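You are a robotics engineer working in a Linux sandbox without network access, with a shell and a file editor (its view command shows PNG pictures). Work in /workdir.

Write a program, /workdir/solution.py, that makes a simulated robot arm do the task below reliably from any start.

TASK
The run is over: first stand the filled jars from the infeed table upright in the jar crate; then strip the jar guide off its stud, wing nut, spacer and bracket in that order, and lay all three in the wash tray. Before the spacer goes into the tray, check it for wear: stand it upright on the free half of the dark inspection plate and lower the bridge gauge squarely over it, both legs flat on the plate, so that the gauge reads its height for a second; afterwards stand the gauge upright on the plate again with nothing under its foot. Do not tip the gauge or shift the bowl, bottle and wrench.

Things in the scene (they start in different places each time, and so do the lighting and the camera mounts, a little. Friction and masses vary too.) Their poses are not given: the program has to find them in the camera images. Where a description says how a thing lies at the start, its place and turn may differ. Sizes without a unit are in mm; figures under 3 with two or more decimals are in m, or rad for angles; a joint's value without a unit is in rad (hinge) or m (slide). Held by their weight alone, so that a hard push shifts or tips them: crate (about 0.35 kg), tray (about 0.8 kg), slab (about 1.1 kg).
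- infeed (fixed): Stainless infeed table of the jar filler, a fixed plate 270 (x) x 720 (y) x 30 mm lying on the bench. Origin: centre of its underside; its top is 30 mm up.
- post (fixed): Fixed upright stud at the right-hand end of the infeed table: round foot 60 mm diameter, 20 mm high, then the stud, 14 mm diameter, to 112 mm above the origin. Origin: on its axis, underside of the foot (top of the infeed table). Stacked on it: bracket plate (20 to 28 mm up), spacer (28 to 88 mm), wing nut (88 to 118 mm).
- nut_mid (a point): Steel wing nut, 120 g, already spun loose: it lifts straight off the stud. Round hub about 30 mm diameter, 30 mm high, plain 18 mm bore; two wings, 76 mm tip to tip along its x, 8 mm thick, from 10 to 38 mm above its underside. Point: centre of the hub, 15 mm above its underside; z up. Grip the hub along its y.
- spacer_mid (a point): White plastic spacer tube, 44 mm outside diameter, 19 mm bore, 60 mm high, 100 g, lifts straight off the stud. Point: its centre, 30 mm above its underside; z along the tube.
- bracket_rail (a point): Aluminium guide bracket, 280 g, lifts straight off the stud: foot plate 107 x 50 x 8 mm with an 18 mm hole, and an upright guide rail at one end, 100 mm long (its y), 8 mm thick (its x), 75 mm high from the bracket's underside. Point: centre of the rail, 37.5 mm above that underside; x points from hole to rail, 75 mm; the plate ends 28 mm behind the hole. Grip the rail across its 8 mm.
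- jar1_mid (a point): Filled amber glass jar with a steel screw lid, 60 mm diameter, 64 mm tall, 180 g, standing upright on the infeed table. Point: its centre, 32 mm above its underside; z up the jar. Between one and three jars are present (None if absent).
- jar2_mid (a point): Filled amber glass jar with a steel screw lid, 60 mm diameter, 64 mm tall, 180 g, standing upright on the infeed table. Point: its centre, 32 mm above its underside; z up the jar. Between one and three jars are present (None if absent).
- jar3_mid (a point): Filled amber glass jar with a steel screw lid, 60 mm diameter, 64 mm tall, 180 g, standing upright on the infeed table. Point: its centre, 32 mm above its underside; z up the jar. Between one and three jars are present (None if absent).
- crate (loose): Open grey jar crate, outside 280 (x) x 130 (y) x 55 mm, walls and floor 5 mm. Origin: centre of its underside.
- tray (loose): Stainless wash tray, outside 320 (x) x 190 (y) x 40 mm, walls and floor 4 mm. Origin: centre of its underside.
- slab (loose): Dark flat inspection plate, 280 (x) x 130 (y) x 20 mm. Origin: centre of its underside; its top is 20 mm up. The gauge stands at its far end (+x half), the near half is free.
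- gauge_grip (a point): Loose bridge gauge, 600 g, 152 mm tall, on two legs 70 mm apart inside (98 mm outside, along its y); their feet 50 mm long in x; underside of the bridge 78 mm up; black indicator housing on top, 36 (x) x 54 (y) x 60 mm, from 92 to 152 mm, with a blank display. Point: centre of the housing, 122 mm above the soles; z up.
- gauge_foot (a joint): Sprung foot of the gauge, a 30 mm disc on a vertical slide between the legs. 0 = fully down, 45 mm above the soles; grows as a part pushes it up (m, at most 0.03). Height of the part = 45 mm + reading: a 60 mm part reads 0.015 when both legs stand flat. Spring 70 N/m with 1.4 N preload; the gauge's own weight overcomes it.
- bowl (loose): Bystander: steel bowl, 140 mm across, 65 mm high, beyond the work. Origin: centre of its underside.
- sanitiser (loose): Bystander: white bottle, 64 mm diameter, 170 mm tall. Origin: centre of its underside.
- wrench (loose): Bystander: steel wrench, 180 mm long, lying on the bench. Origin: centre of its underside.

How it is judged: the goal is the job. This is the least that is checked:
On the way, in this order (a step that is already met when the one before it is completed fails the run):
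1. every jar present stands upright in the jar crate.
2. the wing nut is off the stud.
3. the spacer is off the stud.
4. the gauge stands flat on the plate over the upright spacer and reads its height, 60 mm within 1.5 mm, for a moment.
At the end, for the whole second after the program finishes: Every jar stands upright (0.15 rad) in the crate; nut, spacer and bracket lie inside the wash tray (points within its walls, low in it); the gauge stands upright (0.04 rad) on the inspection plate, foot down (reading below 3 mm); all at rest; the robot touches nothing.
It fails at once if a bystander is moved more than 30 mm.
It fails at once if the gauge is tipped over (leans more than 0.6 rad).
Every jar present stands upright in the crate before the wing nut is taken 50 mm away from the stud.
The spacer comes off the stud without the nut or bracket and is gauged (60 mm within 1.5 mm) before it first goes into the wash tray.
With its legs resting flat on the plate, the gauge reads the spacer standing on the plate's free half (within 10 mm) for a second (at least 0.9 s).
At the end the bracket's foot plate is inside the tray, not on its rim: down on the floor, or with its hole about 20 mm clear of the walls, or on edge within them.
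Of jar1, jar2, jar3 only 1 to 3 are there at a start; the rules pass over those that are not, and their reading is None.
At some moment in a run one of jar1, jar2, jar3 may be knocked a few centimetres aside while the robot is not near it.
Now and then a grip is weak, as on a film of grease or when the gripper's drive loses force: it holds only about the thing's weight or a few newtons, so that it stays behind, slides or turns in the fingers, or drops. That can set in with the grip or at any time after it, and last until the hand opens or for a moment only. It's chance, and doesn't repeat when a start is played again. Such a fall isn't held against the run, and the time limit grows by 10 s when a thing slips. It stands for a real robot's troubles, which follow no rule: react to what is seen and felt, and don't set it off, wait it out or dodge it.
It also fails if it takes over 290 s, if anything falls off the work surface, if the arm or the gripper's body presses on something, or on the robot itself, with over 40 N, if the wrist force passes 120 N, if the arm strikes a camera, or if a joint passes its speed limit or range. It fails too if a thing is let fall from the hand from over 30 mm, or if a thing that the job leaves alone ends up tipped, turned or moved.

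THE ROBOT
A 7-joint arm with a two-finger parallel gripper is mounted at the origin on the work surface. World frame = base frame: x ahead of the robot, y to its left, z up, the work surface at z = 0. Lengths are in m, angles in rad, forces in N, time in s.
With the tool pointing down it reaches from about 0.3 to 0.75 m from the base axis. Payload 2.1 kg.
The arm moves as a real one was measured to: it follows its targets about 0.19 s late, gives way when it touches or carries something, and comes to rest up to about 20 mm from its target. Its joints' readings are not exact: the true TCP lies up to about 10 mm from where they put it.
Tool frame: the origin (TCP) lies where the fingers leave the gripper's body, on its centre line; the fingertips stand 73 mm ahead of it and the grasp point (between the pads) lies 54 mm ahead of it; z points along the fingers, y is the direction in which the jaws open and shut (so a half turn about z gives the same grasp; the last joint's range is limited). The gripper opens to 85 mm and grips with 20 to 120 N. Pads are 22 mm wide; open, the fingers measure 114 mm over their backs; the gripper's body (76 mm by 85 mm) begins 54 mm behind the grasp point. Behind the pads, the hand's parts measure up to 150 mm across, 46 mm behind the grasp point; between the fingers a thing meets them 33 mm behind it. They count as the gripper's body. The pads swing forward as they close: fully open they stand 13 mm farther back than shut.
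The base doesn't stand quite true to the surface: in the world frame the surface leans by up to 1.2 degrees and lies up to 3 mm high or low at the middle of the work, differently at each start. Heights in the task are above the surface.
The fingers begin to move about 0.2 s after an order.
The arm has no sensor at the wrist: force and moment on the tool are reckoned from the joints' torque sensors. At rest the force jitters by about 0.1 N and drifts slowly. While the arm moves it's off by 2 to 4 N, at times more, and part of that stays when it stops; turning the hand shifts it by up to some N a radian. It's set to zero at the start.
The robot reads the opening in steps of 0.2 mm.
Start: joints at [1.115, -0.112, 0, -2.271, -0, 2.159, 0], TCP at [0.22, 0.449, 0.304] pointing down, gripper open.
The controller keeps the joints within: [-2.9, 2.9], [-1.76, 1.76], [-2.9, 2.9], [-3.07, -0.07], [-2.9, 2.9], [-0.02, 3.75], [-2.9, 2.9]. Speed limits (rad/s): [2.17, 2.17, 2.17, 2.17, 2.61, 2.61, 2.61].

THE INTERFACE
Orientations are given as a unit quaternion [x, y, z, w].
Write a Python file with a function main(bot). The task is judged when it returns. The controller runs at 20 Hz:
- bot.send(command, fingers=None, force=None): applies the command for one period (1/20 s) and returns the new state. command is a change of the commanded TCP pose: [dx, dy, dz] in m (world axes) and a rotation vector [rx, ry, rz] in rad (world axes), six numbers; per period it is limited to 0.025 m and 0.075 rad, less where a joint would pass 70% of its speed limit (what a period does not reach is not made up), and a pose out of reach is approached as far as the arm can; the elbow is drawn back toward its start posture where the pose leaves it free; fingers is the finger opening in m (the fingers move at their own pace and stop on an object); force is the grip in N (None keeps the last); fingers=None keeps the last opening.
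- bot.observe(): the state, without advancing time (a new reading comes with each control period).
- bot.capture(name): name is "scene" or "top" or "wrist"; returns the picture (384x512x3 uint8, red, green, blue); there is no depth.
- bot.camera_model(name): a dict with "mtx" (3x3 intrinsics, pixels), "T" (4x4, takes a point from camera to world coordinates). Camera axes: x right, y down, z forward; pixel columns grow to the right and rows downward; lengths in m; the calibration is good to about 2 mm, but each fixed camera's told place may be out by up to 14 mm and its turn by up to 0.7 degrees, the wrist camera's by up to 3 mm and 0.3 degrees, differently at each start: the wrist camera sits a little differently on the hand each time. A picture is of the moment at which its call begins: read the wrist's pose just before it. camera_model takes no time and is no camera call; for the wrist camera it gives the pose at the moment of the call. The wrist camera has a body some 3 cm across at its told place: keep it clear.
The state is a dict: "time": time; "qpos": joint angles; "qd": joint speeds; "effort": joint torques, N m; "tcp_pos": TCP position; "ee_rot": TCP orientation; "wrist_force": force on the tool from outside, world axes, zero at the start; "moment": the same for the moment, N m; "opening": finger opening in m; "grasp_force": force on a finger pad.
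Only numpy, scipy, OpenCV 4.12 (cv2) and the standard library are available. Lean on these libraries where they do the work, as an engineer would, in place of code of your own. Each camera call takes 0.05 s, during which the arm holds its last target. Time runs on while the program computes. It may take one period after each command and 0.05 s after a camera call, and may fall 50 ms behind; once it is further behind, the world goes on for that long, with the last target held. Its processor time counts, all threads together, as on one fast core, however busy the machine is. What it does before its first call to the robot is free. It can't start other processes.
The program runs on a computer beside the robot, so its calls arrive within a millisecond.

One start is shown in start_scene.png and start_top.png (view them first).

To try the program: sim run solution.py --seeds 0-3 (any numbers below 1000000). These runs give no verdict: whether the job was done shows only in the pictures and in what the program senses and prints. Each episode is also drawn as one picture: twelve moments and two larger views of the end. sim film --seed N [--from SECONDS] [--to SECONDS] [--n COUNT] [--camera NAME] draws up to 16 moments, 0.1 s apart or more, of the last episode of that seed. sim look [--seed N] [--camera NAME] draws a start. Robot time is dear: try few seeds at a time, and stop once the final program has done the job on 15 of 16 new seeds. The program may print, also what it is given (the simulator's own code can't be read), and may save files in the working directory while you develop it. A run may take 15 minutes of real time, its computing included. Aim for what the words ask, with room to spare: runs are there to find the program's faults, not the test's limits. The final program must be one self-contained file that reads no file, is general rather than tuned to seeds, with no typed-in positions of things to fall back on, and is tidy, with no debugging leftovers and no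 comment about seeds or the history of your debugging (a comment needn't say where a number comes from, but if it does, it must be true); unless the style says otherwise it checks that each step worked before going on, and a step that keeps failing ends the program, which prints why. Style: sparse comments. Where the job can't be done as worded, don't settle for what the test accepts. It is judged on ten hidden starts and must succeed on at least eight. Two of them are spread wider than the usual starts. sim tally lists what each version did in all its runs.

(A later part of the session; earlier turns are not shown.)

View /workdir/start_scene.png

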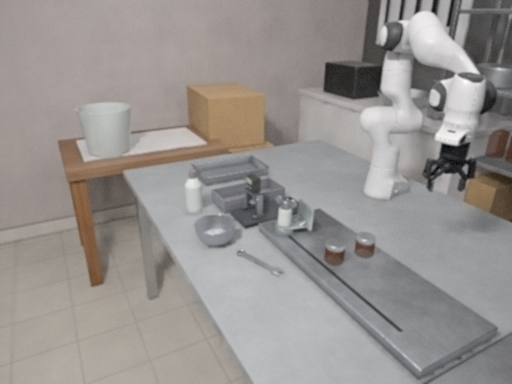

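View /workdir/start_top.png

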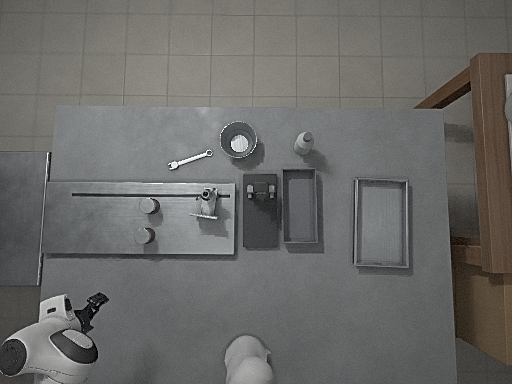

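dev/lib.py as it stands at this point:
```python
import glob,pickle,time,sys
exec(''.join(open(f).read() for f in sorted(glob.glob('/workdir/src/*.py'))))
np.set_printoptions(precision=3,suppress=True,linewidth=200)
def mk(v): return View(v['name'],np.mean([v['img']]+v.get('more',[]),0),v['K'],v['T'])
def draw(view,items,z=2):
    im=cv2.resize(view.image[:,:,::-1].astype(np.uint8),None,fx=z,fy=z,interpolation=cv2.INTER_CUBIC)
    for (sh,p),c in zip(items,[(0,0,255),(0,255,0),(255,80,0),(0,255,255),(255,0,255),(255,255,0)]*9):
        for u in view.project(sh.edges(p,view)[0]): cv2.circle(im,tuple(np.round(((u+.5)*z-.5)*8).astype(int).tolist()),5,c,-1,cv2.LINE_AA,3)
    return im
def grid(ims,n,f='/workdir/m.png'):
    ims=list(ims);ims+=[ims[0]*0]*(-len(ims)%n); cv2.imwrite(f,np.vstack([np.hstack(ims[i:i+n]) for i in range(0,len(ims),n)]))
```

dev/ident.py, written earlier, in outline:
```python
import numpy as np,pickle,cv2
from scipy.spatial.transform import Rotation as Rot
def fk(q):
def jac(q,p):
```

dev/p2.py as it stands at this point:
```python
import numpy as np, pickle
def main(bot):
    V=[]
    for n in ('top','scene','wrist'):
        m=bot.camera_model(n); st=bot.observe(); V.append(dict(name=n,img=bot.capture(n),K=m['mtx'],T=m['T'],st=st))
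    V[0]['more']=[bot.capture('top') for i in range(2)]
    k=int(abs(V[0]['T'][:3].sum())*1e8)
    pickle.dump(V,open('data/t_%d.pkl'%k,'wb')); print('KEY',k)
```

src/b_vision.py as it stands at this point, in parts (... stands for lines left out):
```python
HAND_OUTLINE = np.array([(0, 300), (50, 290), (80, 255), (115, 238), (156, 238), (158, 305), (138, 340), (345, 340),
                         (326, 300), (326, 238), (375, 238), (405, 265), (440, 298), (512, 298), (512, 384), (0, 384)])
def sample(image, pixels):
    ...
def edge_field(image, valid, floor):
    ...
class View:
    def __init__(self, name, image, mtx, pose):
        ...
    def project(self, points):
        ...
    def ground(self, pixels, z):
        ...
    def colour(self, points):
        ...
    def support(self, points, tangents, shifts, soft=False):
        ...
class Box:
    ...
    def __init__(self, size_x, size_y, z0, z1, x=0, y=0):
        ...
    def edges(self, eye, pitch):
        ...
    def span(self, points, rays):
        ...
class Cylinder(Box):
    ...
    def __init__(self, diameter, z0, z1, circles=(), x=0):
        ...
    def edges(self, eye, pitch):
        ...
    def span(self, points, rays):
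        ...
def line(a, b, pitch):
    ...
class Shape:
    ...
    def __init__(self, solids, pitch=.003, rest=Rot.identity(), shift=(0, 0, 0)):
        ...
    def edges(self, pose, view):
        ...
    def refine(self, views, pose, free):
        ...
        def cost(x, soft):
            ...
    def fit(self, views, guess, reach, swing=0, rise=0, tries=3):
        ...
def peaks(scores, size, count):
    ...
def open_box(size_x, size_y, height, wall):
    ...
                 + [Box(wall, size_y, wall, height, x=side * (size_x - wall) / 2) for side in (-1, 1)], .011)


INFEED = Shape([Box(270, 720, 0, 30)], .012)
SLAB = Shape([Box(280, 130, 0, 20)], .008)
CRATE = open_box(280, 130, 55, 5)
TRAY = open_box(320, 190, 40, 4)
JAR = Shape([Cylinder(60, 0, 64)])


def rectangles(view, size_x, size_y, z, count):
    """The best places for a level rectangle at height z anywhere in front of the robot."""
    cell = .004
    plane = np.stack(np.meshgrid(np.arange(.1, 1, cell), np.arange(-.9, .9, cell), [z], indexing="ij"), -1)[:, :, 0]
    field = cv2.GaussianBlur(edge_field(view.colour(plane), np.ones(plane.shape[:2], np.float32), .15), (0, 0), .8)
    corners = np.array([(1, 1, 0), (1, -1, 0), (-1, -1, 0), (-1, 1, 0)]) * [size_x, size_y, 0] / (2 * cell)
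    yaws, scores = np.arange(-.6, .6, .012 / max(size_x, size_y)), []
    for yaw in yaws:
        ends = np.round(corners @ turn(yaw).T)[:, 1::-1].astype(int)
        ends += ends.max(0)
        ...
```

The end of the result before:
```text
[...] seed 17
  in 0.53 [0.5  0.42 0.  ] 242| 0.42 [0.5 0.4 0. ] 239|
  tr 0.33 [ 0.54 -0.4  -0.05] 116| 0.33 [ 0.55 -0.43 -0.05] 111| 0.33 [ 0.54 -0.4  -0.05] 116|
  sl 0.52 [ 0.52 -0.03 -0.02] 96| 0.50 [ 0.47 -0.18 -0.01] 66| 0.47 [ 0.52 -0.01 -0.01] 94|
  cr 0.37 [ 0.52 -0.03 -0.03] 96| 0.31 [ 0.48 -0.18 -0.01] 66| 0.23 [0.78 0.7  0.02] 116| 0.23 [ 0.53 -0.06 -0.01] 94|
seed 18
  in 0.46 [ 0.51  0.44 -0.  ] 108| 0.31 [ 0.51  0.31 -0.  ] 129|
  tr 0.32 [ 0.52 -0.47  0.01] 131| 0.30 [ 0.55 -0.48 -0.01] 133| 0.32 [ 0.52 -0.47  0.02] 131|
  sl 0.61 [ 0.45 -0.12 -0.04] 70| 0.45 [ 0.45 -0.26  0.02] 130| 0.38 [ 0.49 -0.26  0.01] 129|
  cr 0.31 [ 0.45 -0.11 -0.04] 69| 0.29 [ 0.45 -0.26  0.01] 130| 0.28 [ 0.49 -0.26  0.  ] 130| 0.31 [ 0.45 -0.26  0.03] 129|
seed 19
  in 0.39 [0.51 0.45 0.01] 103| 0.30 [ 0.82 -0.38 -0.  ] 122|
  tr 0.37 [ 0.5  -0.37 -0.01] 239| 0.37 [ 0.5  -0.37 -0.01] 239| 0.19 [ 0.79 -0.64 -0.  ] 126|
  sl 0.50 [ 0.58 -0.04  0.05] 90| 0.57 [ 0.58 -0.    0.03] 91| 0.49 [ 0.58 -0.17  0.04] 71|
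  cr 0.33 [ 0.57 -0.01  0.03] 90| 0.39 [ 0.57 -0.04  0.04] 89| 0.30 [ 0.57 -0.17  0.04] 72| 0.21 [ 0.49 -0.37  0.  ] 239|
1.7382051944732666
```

```bash
cd /workdir; cat > dev/g1_tail.py <<'E'
import pickle
def main(bot):
    a=Arm(bot);V=[];L=[]
    a.watch=lambda:L.append(np.r_[a.state['time'],a.pos,a.error,a.force])
    def snap(n,tag=''):
        m=bot.camera_model(n); st=bot.observe(); V.append(dict(name=n,img=bot.capture(n),K=m['mtx'],T=m['T'],st=st,tag=tag)); return View(n,V[-1]['img'],m['mtx'],m['T'])
    top=snap('top');snap('scene')
    c=lambda sh,*a:[sh.refine([top],p,(0,1,3)) for p in rectangles(top,*a)]
    inf=max(c(INFEED,.27,.72,.03,2),key=lambda x:x[0])[1]
    g=np.stack(np.meshgrid(np.linspace(-.11,0,8),np.linspace(-.04,.04,6),[.02]),-1).reshape(-1,3)
    slab=max(c(SLAB,.28,.13,.02,6),key=lambda x:x[0]-np.log(np.median(top.colour(to_world(x[1],g)))))[1]
    tray=max([x for x in c(TRAY,.316,.186,.04,4) if apart(x[1],slab)>.14],key=lambda x:x[0])[1]
    crate=max([x for x in c(CRATE,.275,.125,.055,6) if apart(x[1],slab)>.11 and apart(x[1],tray)>.13],key=lambda x:x[0])[1]
    def at(p,tag,yaw=0): a.move(p,down(yaw),within=.003); snap('wrist',tag)
    j=to_world(inf,[0,-.05,0]);s=to_world(inf,[.06,-.26,0]);gg=to_world(slab,[.07,0,0])
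    at(j+[.02,.05,.33],'jars');at(j+[.02,-.05,.33],'jars')
    at(s+[.02,.05,.29],'stack');at(s+[.02,-.05,.29],'stack');at(s+[0,0,.26],'stack')
    for n,p in sorted((('slab',slab),('crate',crate),('tray',tray)),key=lambda x:-x[1][1]):
        at(p[:3]+[-.01,.06,.34],n);at(p[:3]+[-.01,-.02,.34],n)
        if n=='slab': at(gg+[-.03,0,.3],'gauge');at(gg+[.04,0,.29],'gauge');at(gg+[0,0,.27],'gauge')
    k=int(abs(V[0]['T'][:3].sum())*1e8)
    pickle.dump((V,np.array(L),dict(inf=inf,slab=slab,crate=crate,tray=tray)),open('data/t_%d.pkl'%k,'wb')); print('KEY',k)
E
cat > dev/ren.py <<'E'
import re,os,sys
t=open('/workdir/o.txt').read()
for b in re.split(r'(?m)^(?=seed \d+:)',t):
    m=re.match(r'seed (\d+):.*?KEY (\d+)',b,re.S)
    if m and os.path.exists(f'/workdir/data/t_{m[2]}.pkl'): os.rename(f'/workdir/data/t_{m[2]}.pkl',f'/workdir/data/{sys.argv[1]}{m[1]}.pkl')
E
cat src/a_arm.py src/b_vision.py dev/g1_tail.py > dev/g1.py; sim run dev/g1.py --seeds 0-3 > o.txt; cat o.txt; python3 dev/ren.py g; python3 - <<'E'
import sys;sys.path.insert(0,'dev')
from lib import *
from ident import plot
V,L,_=pickle.load(open('data/g0.pkl','rb'))
plot([(list((L[:,1:4]-[.5,0,.3]).T),.5),(list(L[:,4:7].T),.01),(list(L[:,7:10].T),.04),(list(L[:,10:13].T),6)],'p.png')
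ims=[]
for s in range(4):
    V,L,_=pickle.load(open(f'data/g{s}.pkl','rb')); ims+=[v['img'][:,:,::-1] for v in V if v['tag'] in('stack','gauge')][1:5]
grid(ims,4)
E
```

View /workdir/p.png

View /workdir/m.png

```text
seed 0: ran (19.38 s, 1.68 s of it while the program computed)
  peaks (forces smoothed over 0.04 s; joint_speed as a share of its limit): {'wrist_N': 2.35, 'joint_speed': 0.48}
  printed:
    KEY 132541699
seed 1: ran (18.57 s, 1.77 s of it while the program computed)
  peaks (forces smoothed over 0.04 s; joint_speed as a share of its limit): {'wrist_N': 2.25, 'joint_speed': 0.46}
  printed:
    KEY 129140619
seed 2: ran (18.68 s, 1.63 s of it while the program computed)
  peaks (forces smoothed over 0.04 s; joint_speed as a share of its limit): {'wrist_N': 2.26, 'joint_speed': 0.46}
  printed:
    KEY 128706944
seed 3: ran (17.7 s, 1.6 s of it while the program computed)
  peaks (forces smoothed over 0.04 s; joint_speed as a share of its limit): {'wrist_N': 2.36, 'joint_speed': 0.35}
  printed:
    KEY 130711072
seed 0 drawn, picture: /workdir/pics/film_29_0.png
seed 1 drawn, picture: /workdir/pics/film_29_1.png
seed 2 drawn, picture: /workdir/pics/film_29_2.png
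seed 3 drawn, picture: /workdir/pics/film_29_3.png
4 run
```

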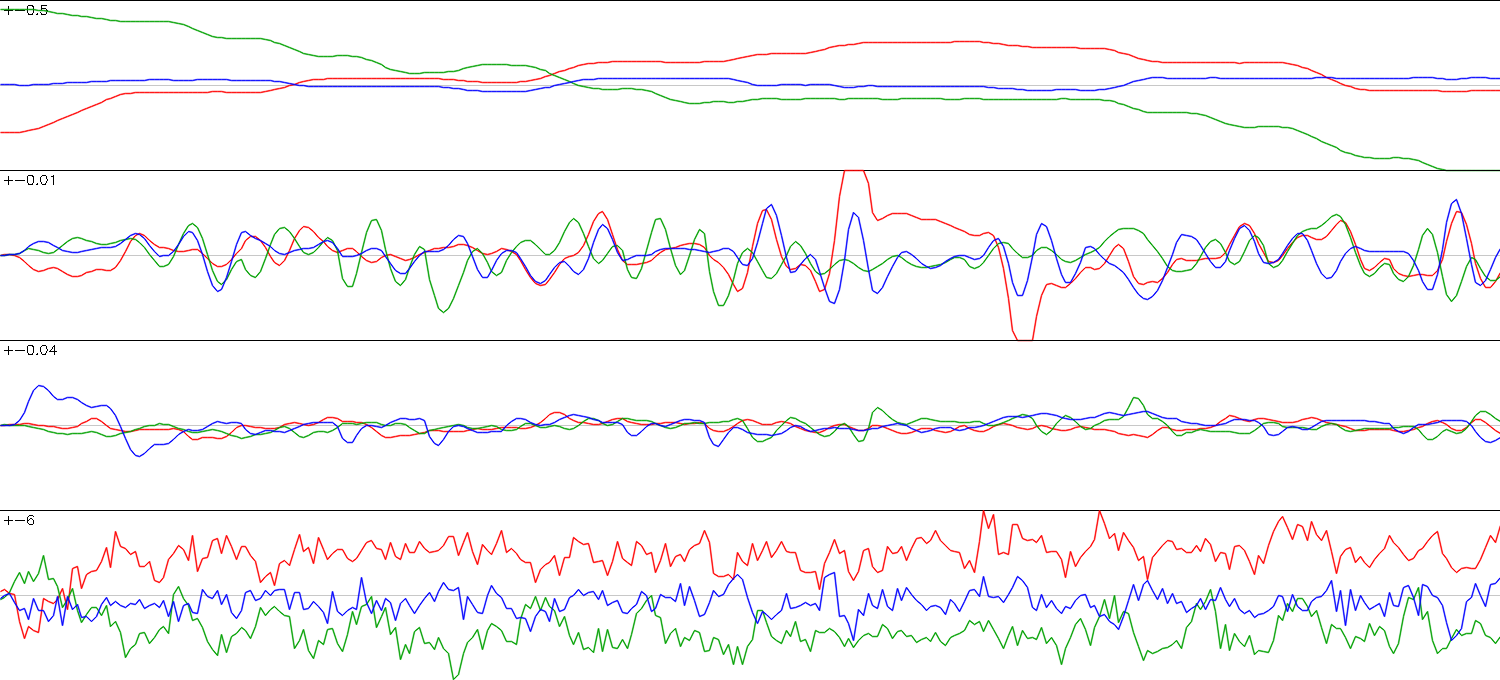

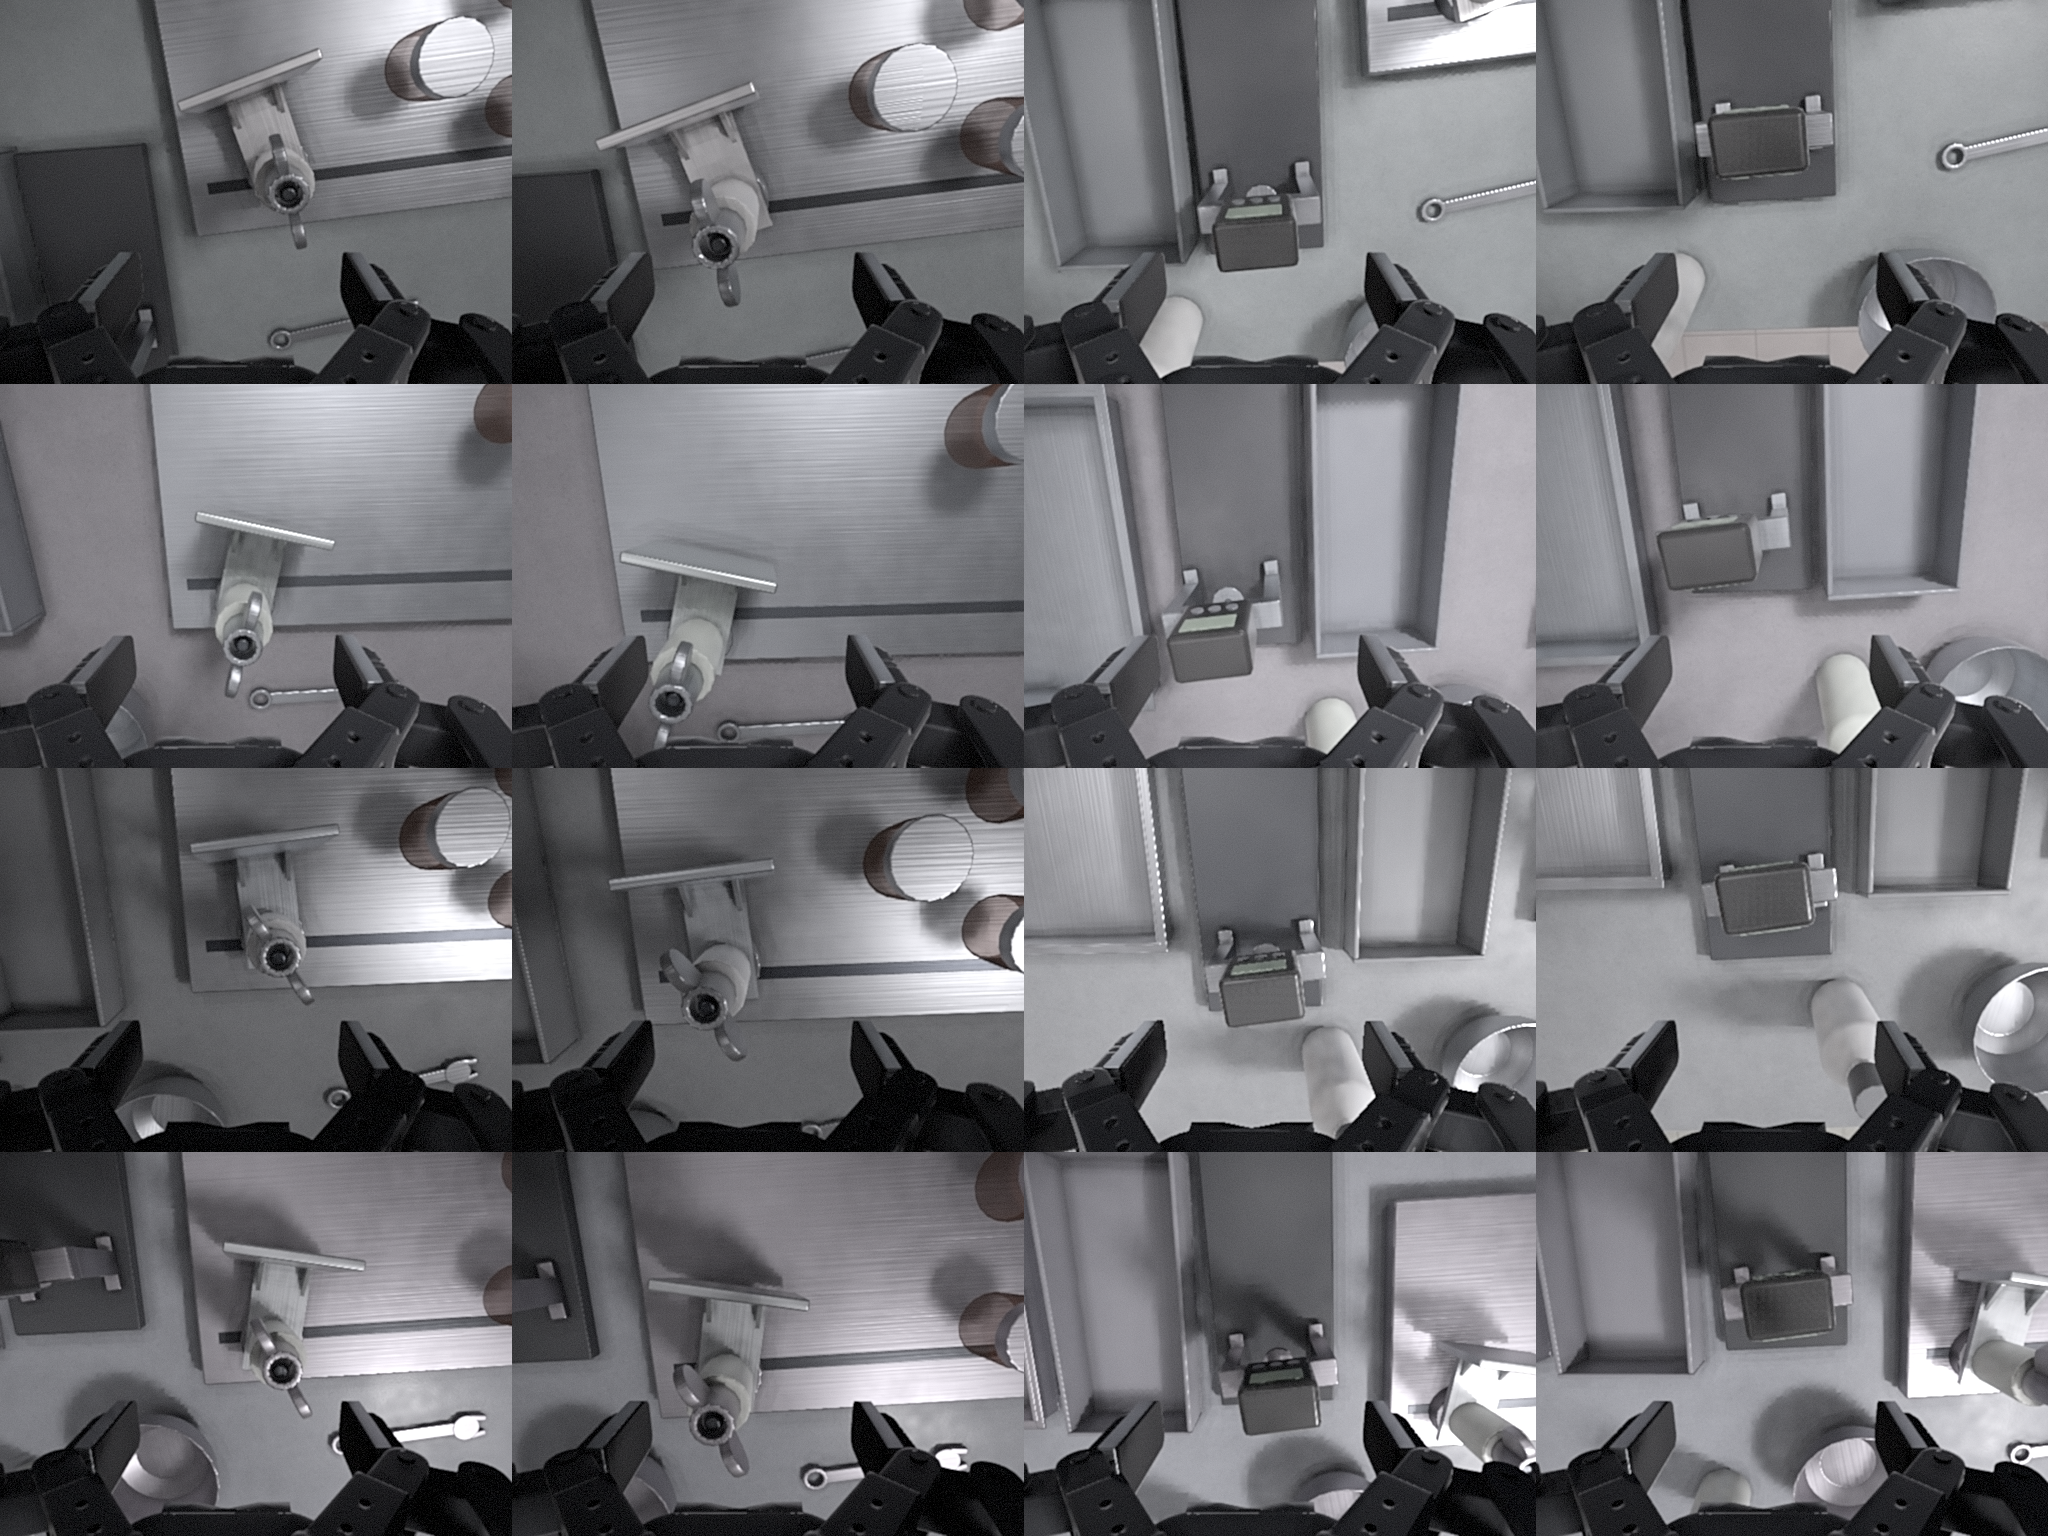

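```bash
cd /workdir; python3 - <<'E'
import re
s=open('src/b_vision.py').read()
s=s.replace('''JAR = Shape([Cylinder(60, 0, 64)])
''','''JAR = Shape([Cylinder(60, 0, 64)])
SPACER = Shape([Cylinder(44, 0, 60, [(19, 0), (19, 60)])], .002)
NUT = Shape([Cylinder(27, 0, 30, [(18, 30), (18, 0)]), Box(20, 7, 22, 34, x=26), Box(20, 7, 22, 34, x=-26)], .002)
BRACKET = Shape([Box(99, 50, 0, 8, x=21.5), Box(8, 100, 0, 75, x=75)], .004)
GAUGE = Shape([Box(36, 54, 92, 152), Box(30, 98, 78, 92), Cylinder(30, 45, 49)]
              + [Box(length, 14, z0, z1, y=y) for y in (-42, 42) for length, z0, z1 in ((50, 0, 10), (30, 10, 78))], .004)
''')
open('src/b_vision.py','w').write(s)
E
cat > dev/t2.py <<'E'
from lib import *
def crop(v,items,p,w=85,z=3):
    u=v.project(np.array([p]))[0];return cv2.getRectSubPix(draw(v,items,z),(2*w*z,2*w*z),tuple((u*z).tolist()))
ims=[];big=[]
for s in range(4):
    V,L,G=pickle.load(open(f'data/g{s}.pkl','rb'));W=lambda t:[mk(v) for v in V if v['tag']==t];print(s)
    def F(n,sh,vs,*a):
        t=time.time();c,p=sh.fit(vs,*a);print(' ',n,'%.2f'%c,p,'t %.2f'%(time.time()-t),'|',*[np.round((sh.refine([v],p,(0,1,2,3))[1]-p)*1e3,1) for v in vs]);return p
    P={n:F(n,sh,W(n),G[n],.045,.07,.015) for n,sh in (('slab',SLAB),('crate',CRATE),('tray',TRAY))}
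    big+=[draw(W(n)[1],[(sh,P[n])],1) for n,sh in (('slab',SLAB),('crate',CRATE),('tray',TRAY))]
    inf=F('inf',INFEED,W('jars')+W('stack')[:2],G['inf'],.04,.03,.015);big.append(draw(W('jars')[1],[(INFEED,inf)],1))
    b=F('br',BRACKET,W('stack')[:2],np.r_[to_world(inf,[.07,-.27,.05]),inf[3]+np.pi],.04,.5,.004);print(to_local(inf,b))
    n=F('nut',NUT,W('stack')[1:],b+[0,0,.068,0],.006,1.57,.004)
    g=F('g',GAUGE,W('gauge')[:2],np.r_[to_world(P['slab'],[.07,0,.02]),P['slab'][3]],.03,.3,.004);print(to_local(P['slab'],g))
    if s<3: ims+=[crop(W('stack')[0],[(BRACKET,b),(NUT,n)],n[:3]-[.02,0,0]),crop(W('stack')[2],[(BRACKET,b),(NUT,n)],n[:3]),crop(W('gauge')[0],[(GAUGE,g)],g[:3]+[0,0,.1]),crop(W('slab')[0],[(GAUGE,g)],g[:3]+[0,0,.08])]
grid(ims,4);grid(big,4,'p.png')
E
python3 dev/t2.py
```

View /workdir/m.png

```text
0
  slab 0.44 [ 0.65  -0.101  0.005  0.062] t 0.17 | [ 0.4  0.2  1.4 -1.5] [-3.6 -0.2 -3.   0.6]
  crate 0.32 [ 0.645 -0.243  0.008  0.023] t 0.33 | [-0.6  0.5  1.  -0.7] [-0.7  0.5 -6.3  1. ]
  tray 0.26 [ 0.466 -0.516  0.007 -0.007] t 0.48 | [-1.1  0.2  1.4  5.3] [-4.  -1.6  7.1 -3.8]
  inf 0.15 [ 0.435  0.347 -0.01   0.127] t 0.50 | [ -1.6   6.3 -16.7  -3.1] [ 0.  -6.1 -3.1  0.3] [ 1.3 -1.5 -2.5  4.2] [  4.3   2.4 -13.4   1.6]
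  br 0.26 [0.529 0.096 0.059 3.488] t 0.79 | [ 3.8  1.5  2.8 -8.5] [-0.2 -0.2  3.7 -1.5]
[ 0.061 -0.261  0.07 ]
  nut 0.22 [0.527 0.097 0.124 3.384] t 0.22 | [-3.6 -1.4  8.4  6.2] [-1.   2.2  6.6 16.7]
  g 0.26 [ 0.711 -0.095  0.034  0.083] t 0.18 | [ 1.8  0.9 -8.5 47.6] [ 0.2 -1.8  1.5 -2. ]
[0.061 0.002 0.029]
1
  slab 0.29 [ 0.503 -0.277  0.005  0.05 ] t 0.17 | [ 1.9 -0.4 -2.4  4.8] [-3.9  0.4 -3.  -2.7]
  crate 0.28 [ 0.504 -0.155 -0.     0.048] t 0.34 | [4.1 1.5 1.7 9.1] [ 0.1  0.8 -2.4  1.7]
  tray 0.26 [ 0.528 -0.491 -0.002  0.019] t 0.51 | [ 2.8 -1.  -4.7  3.4] [ 0.1  0.5 -1.  -0.9]
  inf 0.18 [ 0.523  0.426 -0.     0.016] t 0.51 | [1.7 1.2 2.2 7.1] [-1.7 -0.6  1.2  8.8] [-2.3  2.2  4.4 12. ] [ 0.8 -1.3 -6.2  5.3]
  br 0.24 [0.621 0.146 0.055 2.935] t 0.79 | [ -0.2   1.6   3.3 -17.9] [ -0.6  -0.7   2.1 -18.6]
[ 0.093 -0.281  0.055]
  nut 0.23 [0.617 0.149 0.118 2.865] t 0.21 | [-3.9  0.2  8.  -9.2] [0.6 1.5 3.9 7.1]
  g 0.24 [ 0.574 -0.296  0.015  0.142] t 0.20 | [  0.1   0.6   0.8 -47.8] [  0.8  -1.1   1.7 -25. ]
[ 0.071 -0.023  0.009]
2
  slab 0.29 [ 0.562 -0.32   0.001  0.059] t 0.18 | [-0.3  0.6  1.8  3.5] [-0.  -0.2  0.2 -2.9]
  crate 0.24 [ 0.484 -0.163  0.001  0.035] t 0.30 | [-2.8  1.3  3.8 -0.4] [-0.8 -0.5 -0.1  1.9]
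  tray 0.29 [ 0.456 -0.52   0.002  0.023] t 0.47 | [ 1.2  0.6  2.5 -2.5] [-0.8 -0.6 -0.7 -3. ]
  inf 0.17 [ 0.491  0.343 -0.012  0.041] t 0.52 | [ -0.4   2.6 -15.9  -1. ] [ -5.6   3.4 -24.8  -0. ] [-0.1 -1.9  2.1 -1.7] [-3.8  0.4  0.5 -2.6]
  br 0.21 [0.567 0.073 0.052 3.256] t 0.89 | [  1.8   1.4   6.  -34.5] [-0.  -0.3  5.6 -4.9]
[ 0.065 -0.273  0.064]
  nut 0.21 [0.564 0.076 0.122 3.728] t 0.22 | [ 1.9  0.2 -7.9  1.8] [-0.4 -0.1  1.  20.5]
  g 0.27 [ 0.646 -0.31   0.017  0.115] t 0.18 | [  1.7  -0.  -10.9  24.6] [ 0.2  0.4 -3.7 -2. ]
[0.085 0.004 0.016]
3
  slab 0.39 [ 0.465 -0.141 -0.012  0.051] t 0.19 | [ 5.   0.2  5.  -6. ] [-0.4  0.4 -2.   1. ]
  crate 0.27 [ 0.456 -0.291 -0.001 -0.004] t 0.33 | [ 0.1  0.5  1.3 -1.5] [-0.2 -0.6  1.   1.7]
  tray 0.29 [ 0.422 -0.485  0.003 -0.027] t 0.51 | [ 0.2 -0.   0.5 -2.4] [ 2.2 -1.7 -8.5  1.4]
  inf 0.16 [0.524 0.346 0.    0.056] t 0.52 | [-0.1  0.9 -0.   0.5] [-3.6 -1.2 -1.4  2.5] [-0.1 -3.9  4.5 11.4] [-0.7  0.2  2.3 -5.6]
  br 0.24 [0.615 0.062 0.049 3.013] t 0.88 | [ 2.1  1.3  6.3 -7.9] [-0.2 -0.1  4.4  0.7]
[ 0.074 -0.289  0.049]
  nut 0.23 [0.608 0.067 0.122 3.64 ] t 0.21 | [ 1.1  0.  -9.5 16.5] [-1.2  0.6  2.7 31.3]
  g 0.22 [ 0.539 -0.134  0.022  0.129] t 0.19 | [  5.6   1.9 -18.8  -6.9] [ 0.4 -1.8 -1.1 -4.4]
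[0.075 0.003 0.034]
```

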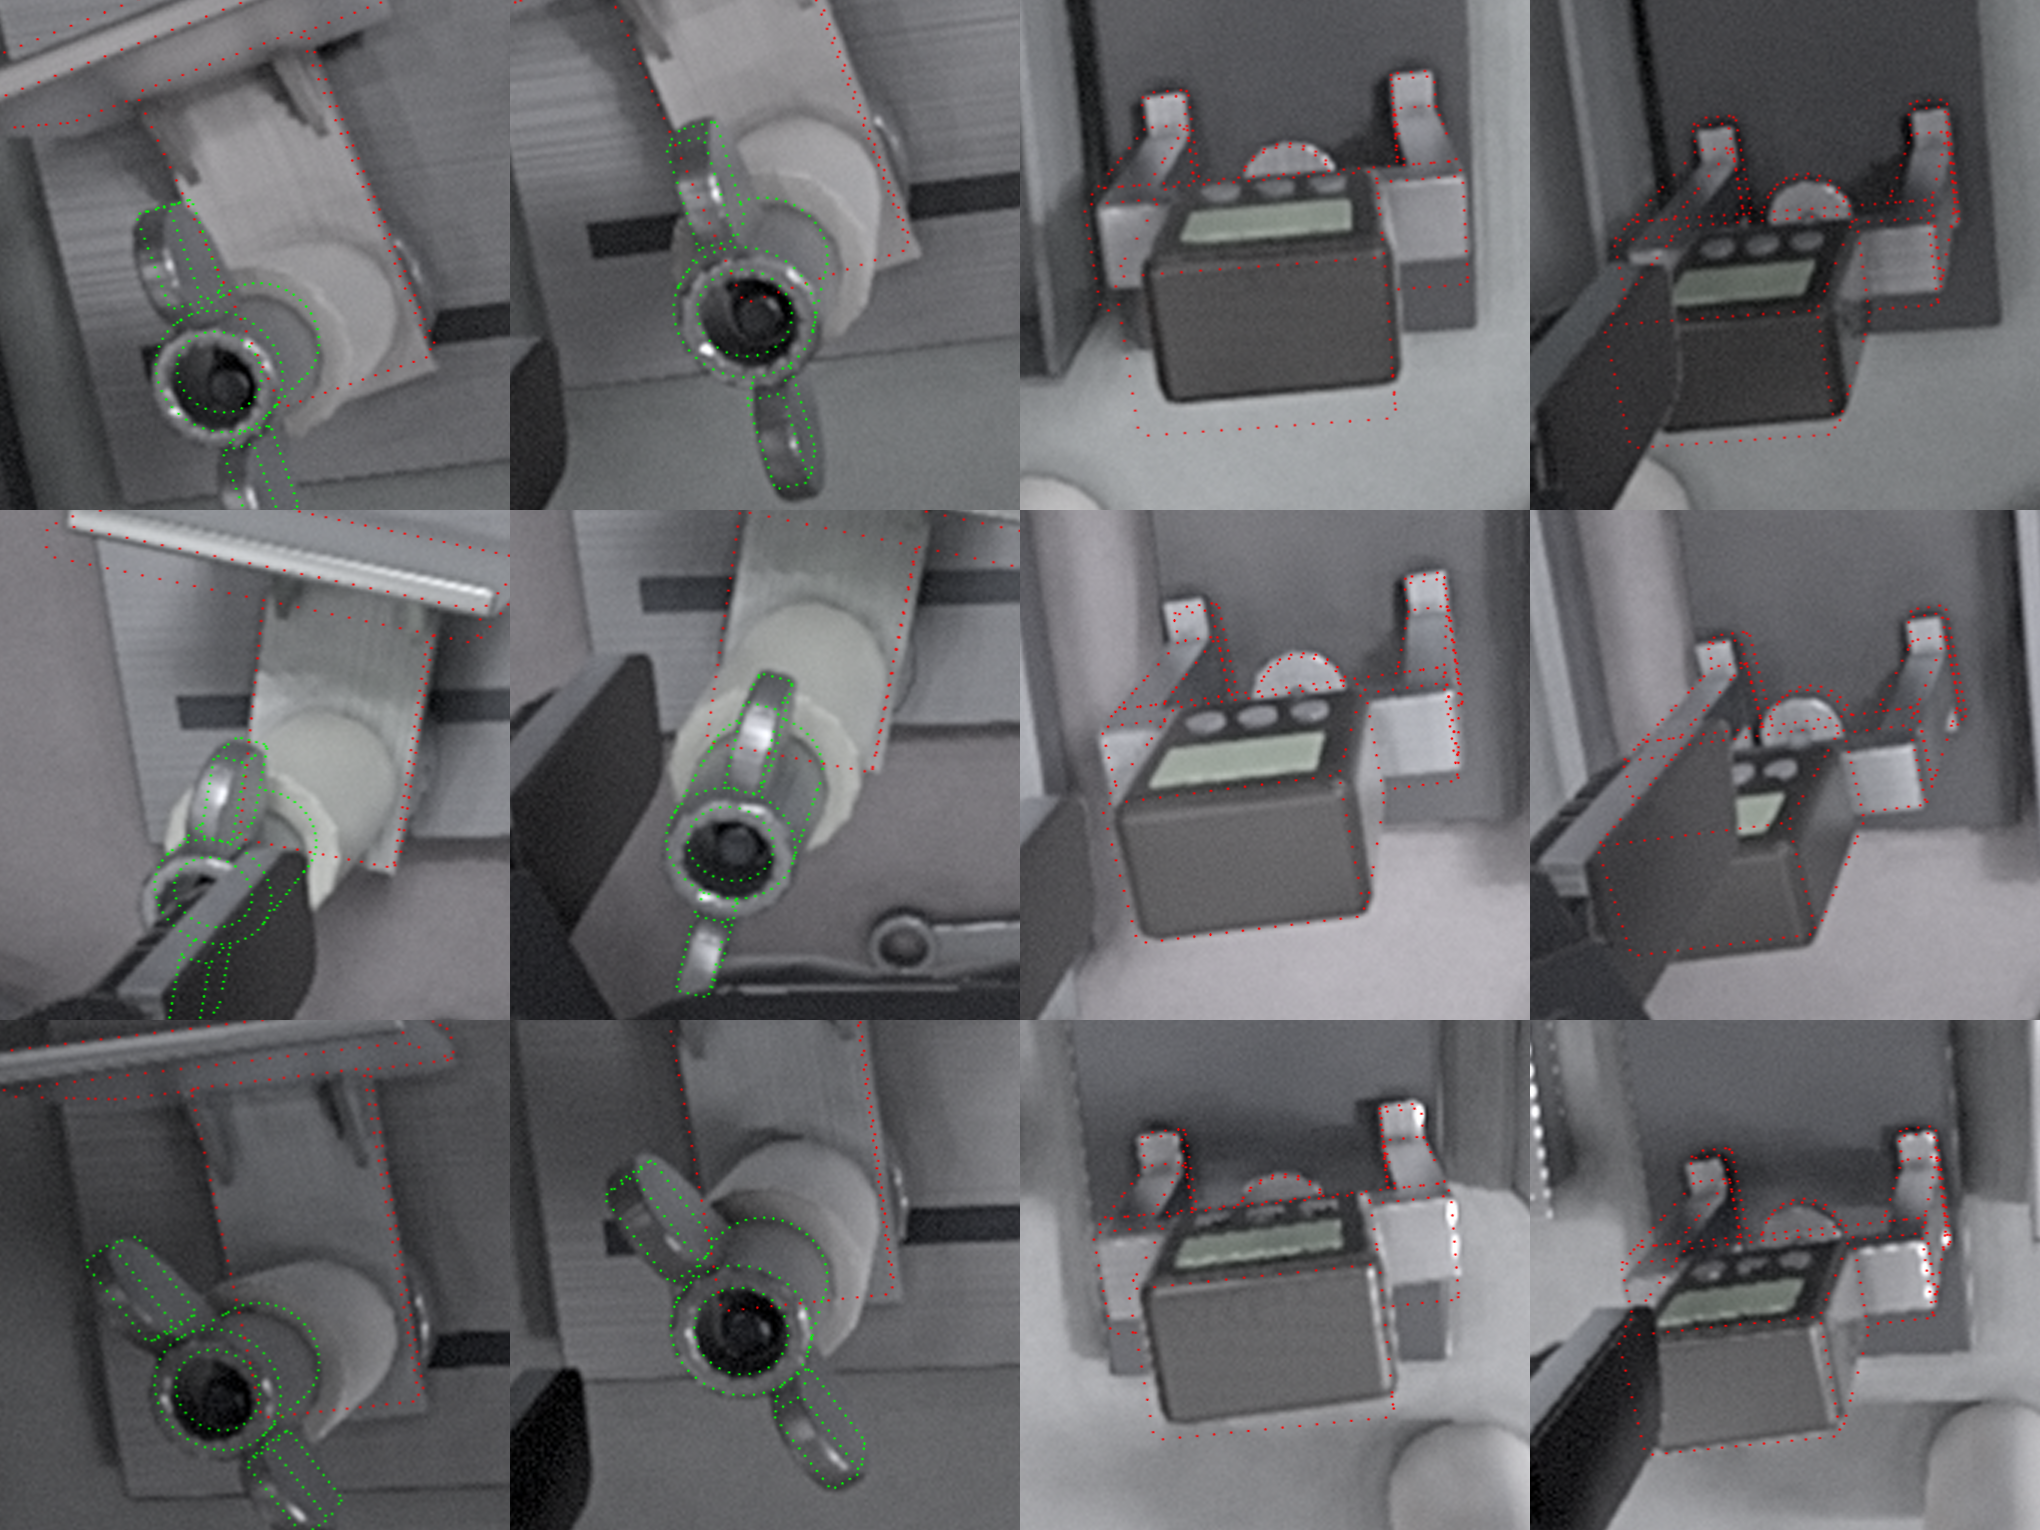

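```bash
cd /workdir; cat > dev/t3.py <<'E'
from lib import *
ks=[]
for s in range(4):
    V,L,G=pickle.load(open(f'data/g{s}.pkl','rb'));print(V[2]['K'].ravel(),np.array([np.abs(v['st']['qd']).max() for v in V[2:]]));ks=[]
    for v in V[2:]:
        g=cv2.cvtColor(v['img'],cv2.COLOR_RGB2GRAY);gf=cv2.GaussianBlur(g.astype(np.float32),(0,0),1.)
        for l in cv2.createLineSegmentDetector(0).detect(g)[0][:,0]:
            a,b=l[:2],l[2:];n=np.linalg.norm(b-a)
            if n<170: continue
            t=(b-a)/n;nn=np.array([-t[1],t[0]]);u=np.arange(5,n-5,2.);o=np.arange(-4,4.01,.1)
            P=a+u[:,None,None]*t+o[None,:,None]*nn
            d=np.diff(ndimage.map_coordinates(gf,[P[...,1],P[...,0]],order=3,mode='nearest'),axis=1);d*=np.sign(d[:,30:50].sum());e=o[d.argmax(1)]
            c=np.polyfit(u,e,2);r=np.std(e-np.polyval(c,u));h=(a-[256,193])@nn
            if r<.3 and abs(h)>70: ks.append((c[0]/h*333.5**2,h,n))
    print(np.array(ks).T)
V,L,G=pickle.load(open(f'data/g1.pkl','rb'))
v=[v for v in V if v['tag']=='slab'][1];print(v['img'][100:110,150:260,1].mean(0).round())
E
python3 dev/t3.py
```

View /workdir/p.png

```text
[333.523   0.    256.093   0.    333.523 193.111   0.      0.      1.   ] [0.072 0.047 0.052 0.038 0.022 0.075 0.045 0.056 0.038 0.061 0.059 0.034 0.015 0.037]
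[[  -0.003    0.007    0.       0.003    0.054   -0.006    0.008   -0.008   -0.036    0.046    0.002   -0.02     0.004   -0.005    0.064    0.004    0.047    0.04    -0.013    0.027    0.136
    -0.004   -0.027    0.003   -0.017    0.017   -0.058    0.005   -0.037    0.007   -0.011]
 [ 185.593 -188.741  173.832 -176.843 -119.526  100.695  147.939 -143.916  119.551   74.243 -184.552  188.519  -87.445  106.523   77.715 -229.358 -109.602  113.741 -114.898  119.775   85.493
  -135.144  139.043 -156.566 -185.489  165.083  143.195  -71.299   79.674   96.495  229.361]
 [ 308.692  275.978  392.277  289.031  185.278  212.5    218.676  203.471  180.853  251.007  240.264  243.732  200.01   212.58   196.751  171.378  202.368  203.878  182.64   251.002  170.58
   202.052  209.311  202.645  186.288  261.106  222.936  278.514  209.826  289.526  214.756]]
[333.523   0.    256.093   0.    333.523 193.111   0.      0.      1.   ] [0.033 0.058 0.031 0.029 0.022 0.03  0.036 0.056 0.074 0.074 0.055 0.051 0.038 0.034]
[[  -0.007    0.007    0.001   -0.023    0.002   -0.024    0.006   -0.011    0.033    0.001   -0.012   -0.012    0.017    0.002   -0.007    0.005    0.027   -0.009    0.01     0.003    0.004
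    -0.002    0.021   -0.016    0.      -0.004    0.012   -0.002    0.004   -0.       0.011   -0.015    0.002   -0.004    0.007   -0.009    0.022   -0.011    0.002   -0.01    -0.003   -0.006
     0.009   -0.01    -0.01    -0.007    0.006]
 [ 153.037   84.293  154.176   83.473  153.728   87.502  212.76   150.032  -97.889  150.583 -146.276   73.249 -168.333 -225.462  208.878  -88.434 -208.254 -181.427  190.135  169.06  -159.631
  -110.975  120.077  105.065 -160.764 -144.246  154.2    133.985 -164.518 -150.117  160.699  138.979 -165.278 -174.365  176.557  151.878 -152.765 -163.202 -177.881  174.304  186.521 -165.373
  -218.888 -111.171  176.641  120.031  -89.245]
 [ 510.038  192.555  256.323  192.621  202.586  242.538  200.12   254.033  180.263  191.968  187.05   246.681  221.871  196.581  176.786  200.095  223.381  199.569  193.665  186.17   242.416
   262.952  254.911  181.396  262.562  254.413  240.845  219.914  202.362  254.613  262.629  173.44   264.3    252.742  267.444  221.733  264.932  188.758  230.438  192.559  231.666  186.254
   204.261  275.821  207.54   292.414  174.38 ]]
[333.523   0.    256.093   0.    333.523 193.111   0.      0.      1.   ] [0.052 0.044 0.063 0.04  0.024 0.032 0.048 0.089 0.075 0.063 0.036 0.055 0.043 0.036]
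[[  -0.002    0.02    -0.002    0.022    0.006   -0.033    0.007   -0.058   -0.004   -0.063   -0.033    0.014    0.012   -0.018    0.024    0.009    0.018   -0.035   -0.021    0.034    0.028
    -0.001   -0.053   -0.019   -0.015   -0.012    0.056   -0.022    0.038    0.006   -0.015   -0.041   -0.013]
 [ 180.014  138.439  178.737  164.605  171.8    129.771 -125.122 -129.007  218.898 -185.862 -122.279  162.105  172.078 -192.104   86.611  -82.75    89.89   168.702 -198.11   -73.985  120.818
   171.504  192.426 -181.759 -174.187  150.621  140.643   77.366  -87.439   96.957  222.725 -184.545  208.502]
 [ 510.297  205.094  510.607  260.377  193.894  208.244  205.944  236.725  223.079  197.982  225.675  193.399  187.321  223.445  221.532  219.083  207.444  206.371  187.026  187.679  172.71
   176.139  200.055  183.788  237.844  208.462  231.41   317.914  277.377  292.785  229.703  186.254  211.461]]
[333.523   0.    256.093   0.    333.523 193.111   0.      0.      1.   ] [0.059 0.043 0.077 0.037 0.044 0.035 0.038 0.079 0.054 0.051 0.029 0.054 0.082 0.081]
[[  -0.058   -0.003   -0.001   -0.005   -0.011   -0.04     0.002    0.013   -0.002    0.01    -0.006   -0.005   -0.01    -0.002   -0.017   -0.027   -0.001   -0.027   -0.039   -0.005   -0.018
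    -0.008    0.004   -0.003   -0.001    0.021    0.038   -0.023    0.021    0.01     0.01    -0.034   -0.      -0.041   -0.035   -0.005    0.001    0.016   -0.022   -0.022   -0.055    0.007]
 [  71.924  170.156  167.448  195.042  107.194  116.46   167.199   82.272 -202.237  211.446  182.943 -178.473 -111.722 -219.795  -94.143 -100.826 -119.67  -110.754 -168.095 -146.613  124.388
   156.079 -115.17   -71.616 -237.726 -182.029  -81.497  218.539  166.715 -162.952 -140.363  183.493  149.64   129.131   95.349  -86.159 -230.667 -126.012  226.659 -178.429  189.001   77.602]
 [ 171.467  510.67   511.108  176.996  171.637  264.105  202.015  210.372  287.456  281.43   222.374  205.597  208.84   270.236  256.933  216.859  248.798  174.395  210.624  252.486  253.731
   263.562  183.903  258.898  170.976  179.729  183.788  204.351  207.55   225.224  234.819  191.502  247.165  209.378  236.326  270.282  208.36   198.776  204.201  180.1    195.247  266.473]]
[149. 153. 154. 158. 160. 160. 162. 162. 162. 163. 162. 160. 160. 161. 160. 158. 155. 147. 137. 129. 125. 123. 120. 116. 111. 108. 100.  91.  98. 115. 116. 116. 115. 115. 115. 117. 117. 116. 116.
 116. 116. 117. 117. 116. 117. 116. 116. 117. 116. 117. 117. 117. 117. 117. 117. 117. 118. 117. 118. 117. 118. 117. 117. 117. 117. 117. 117. 118. 116. 118. 117. 115. 118. 118. 117. 117. 117. 118.
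 114. 116. 115. 115. 115. 116. 115. 114. 116. 115. 115. 115. 114. 117. 116. 115. 116. 117. 116. 116. 118. 116. 117. 118. 117. 118. 117. 118. 118. 118. 118. 118.]
```

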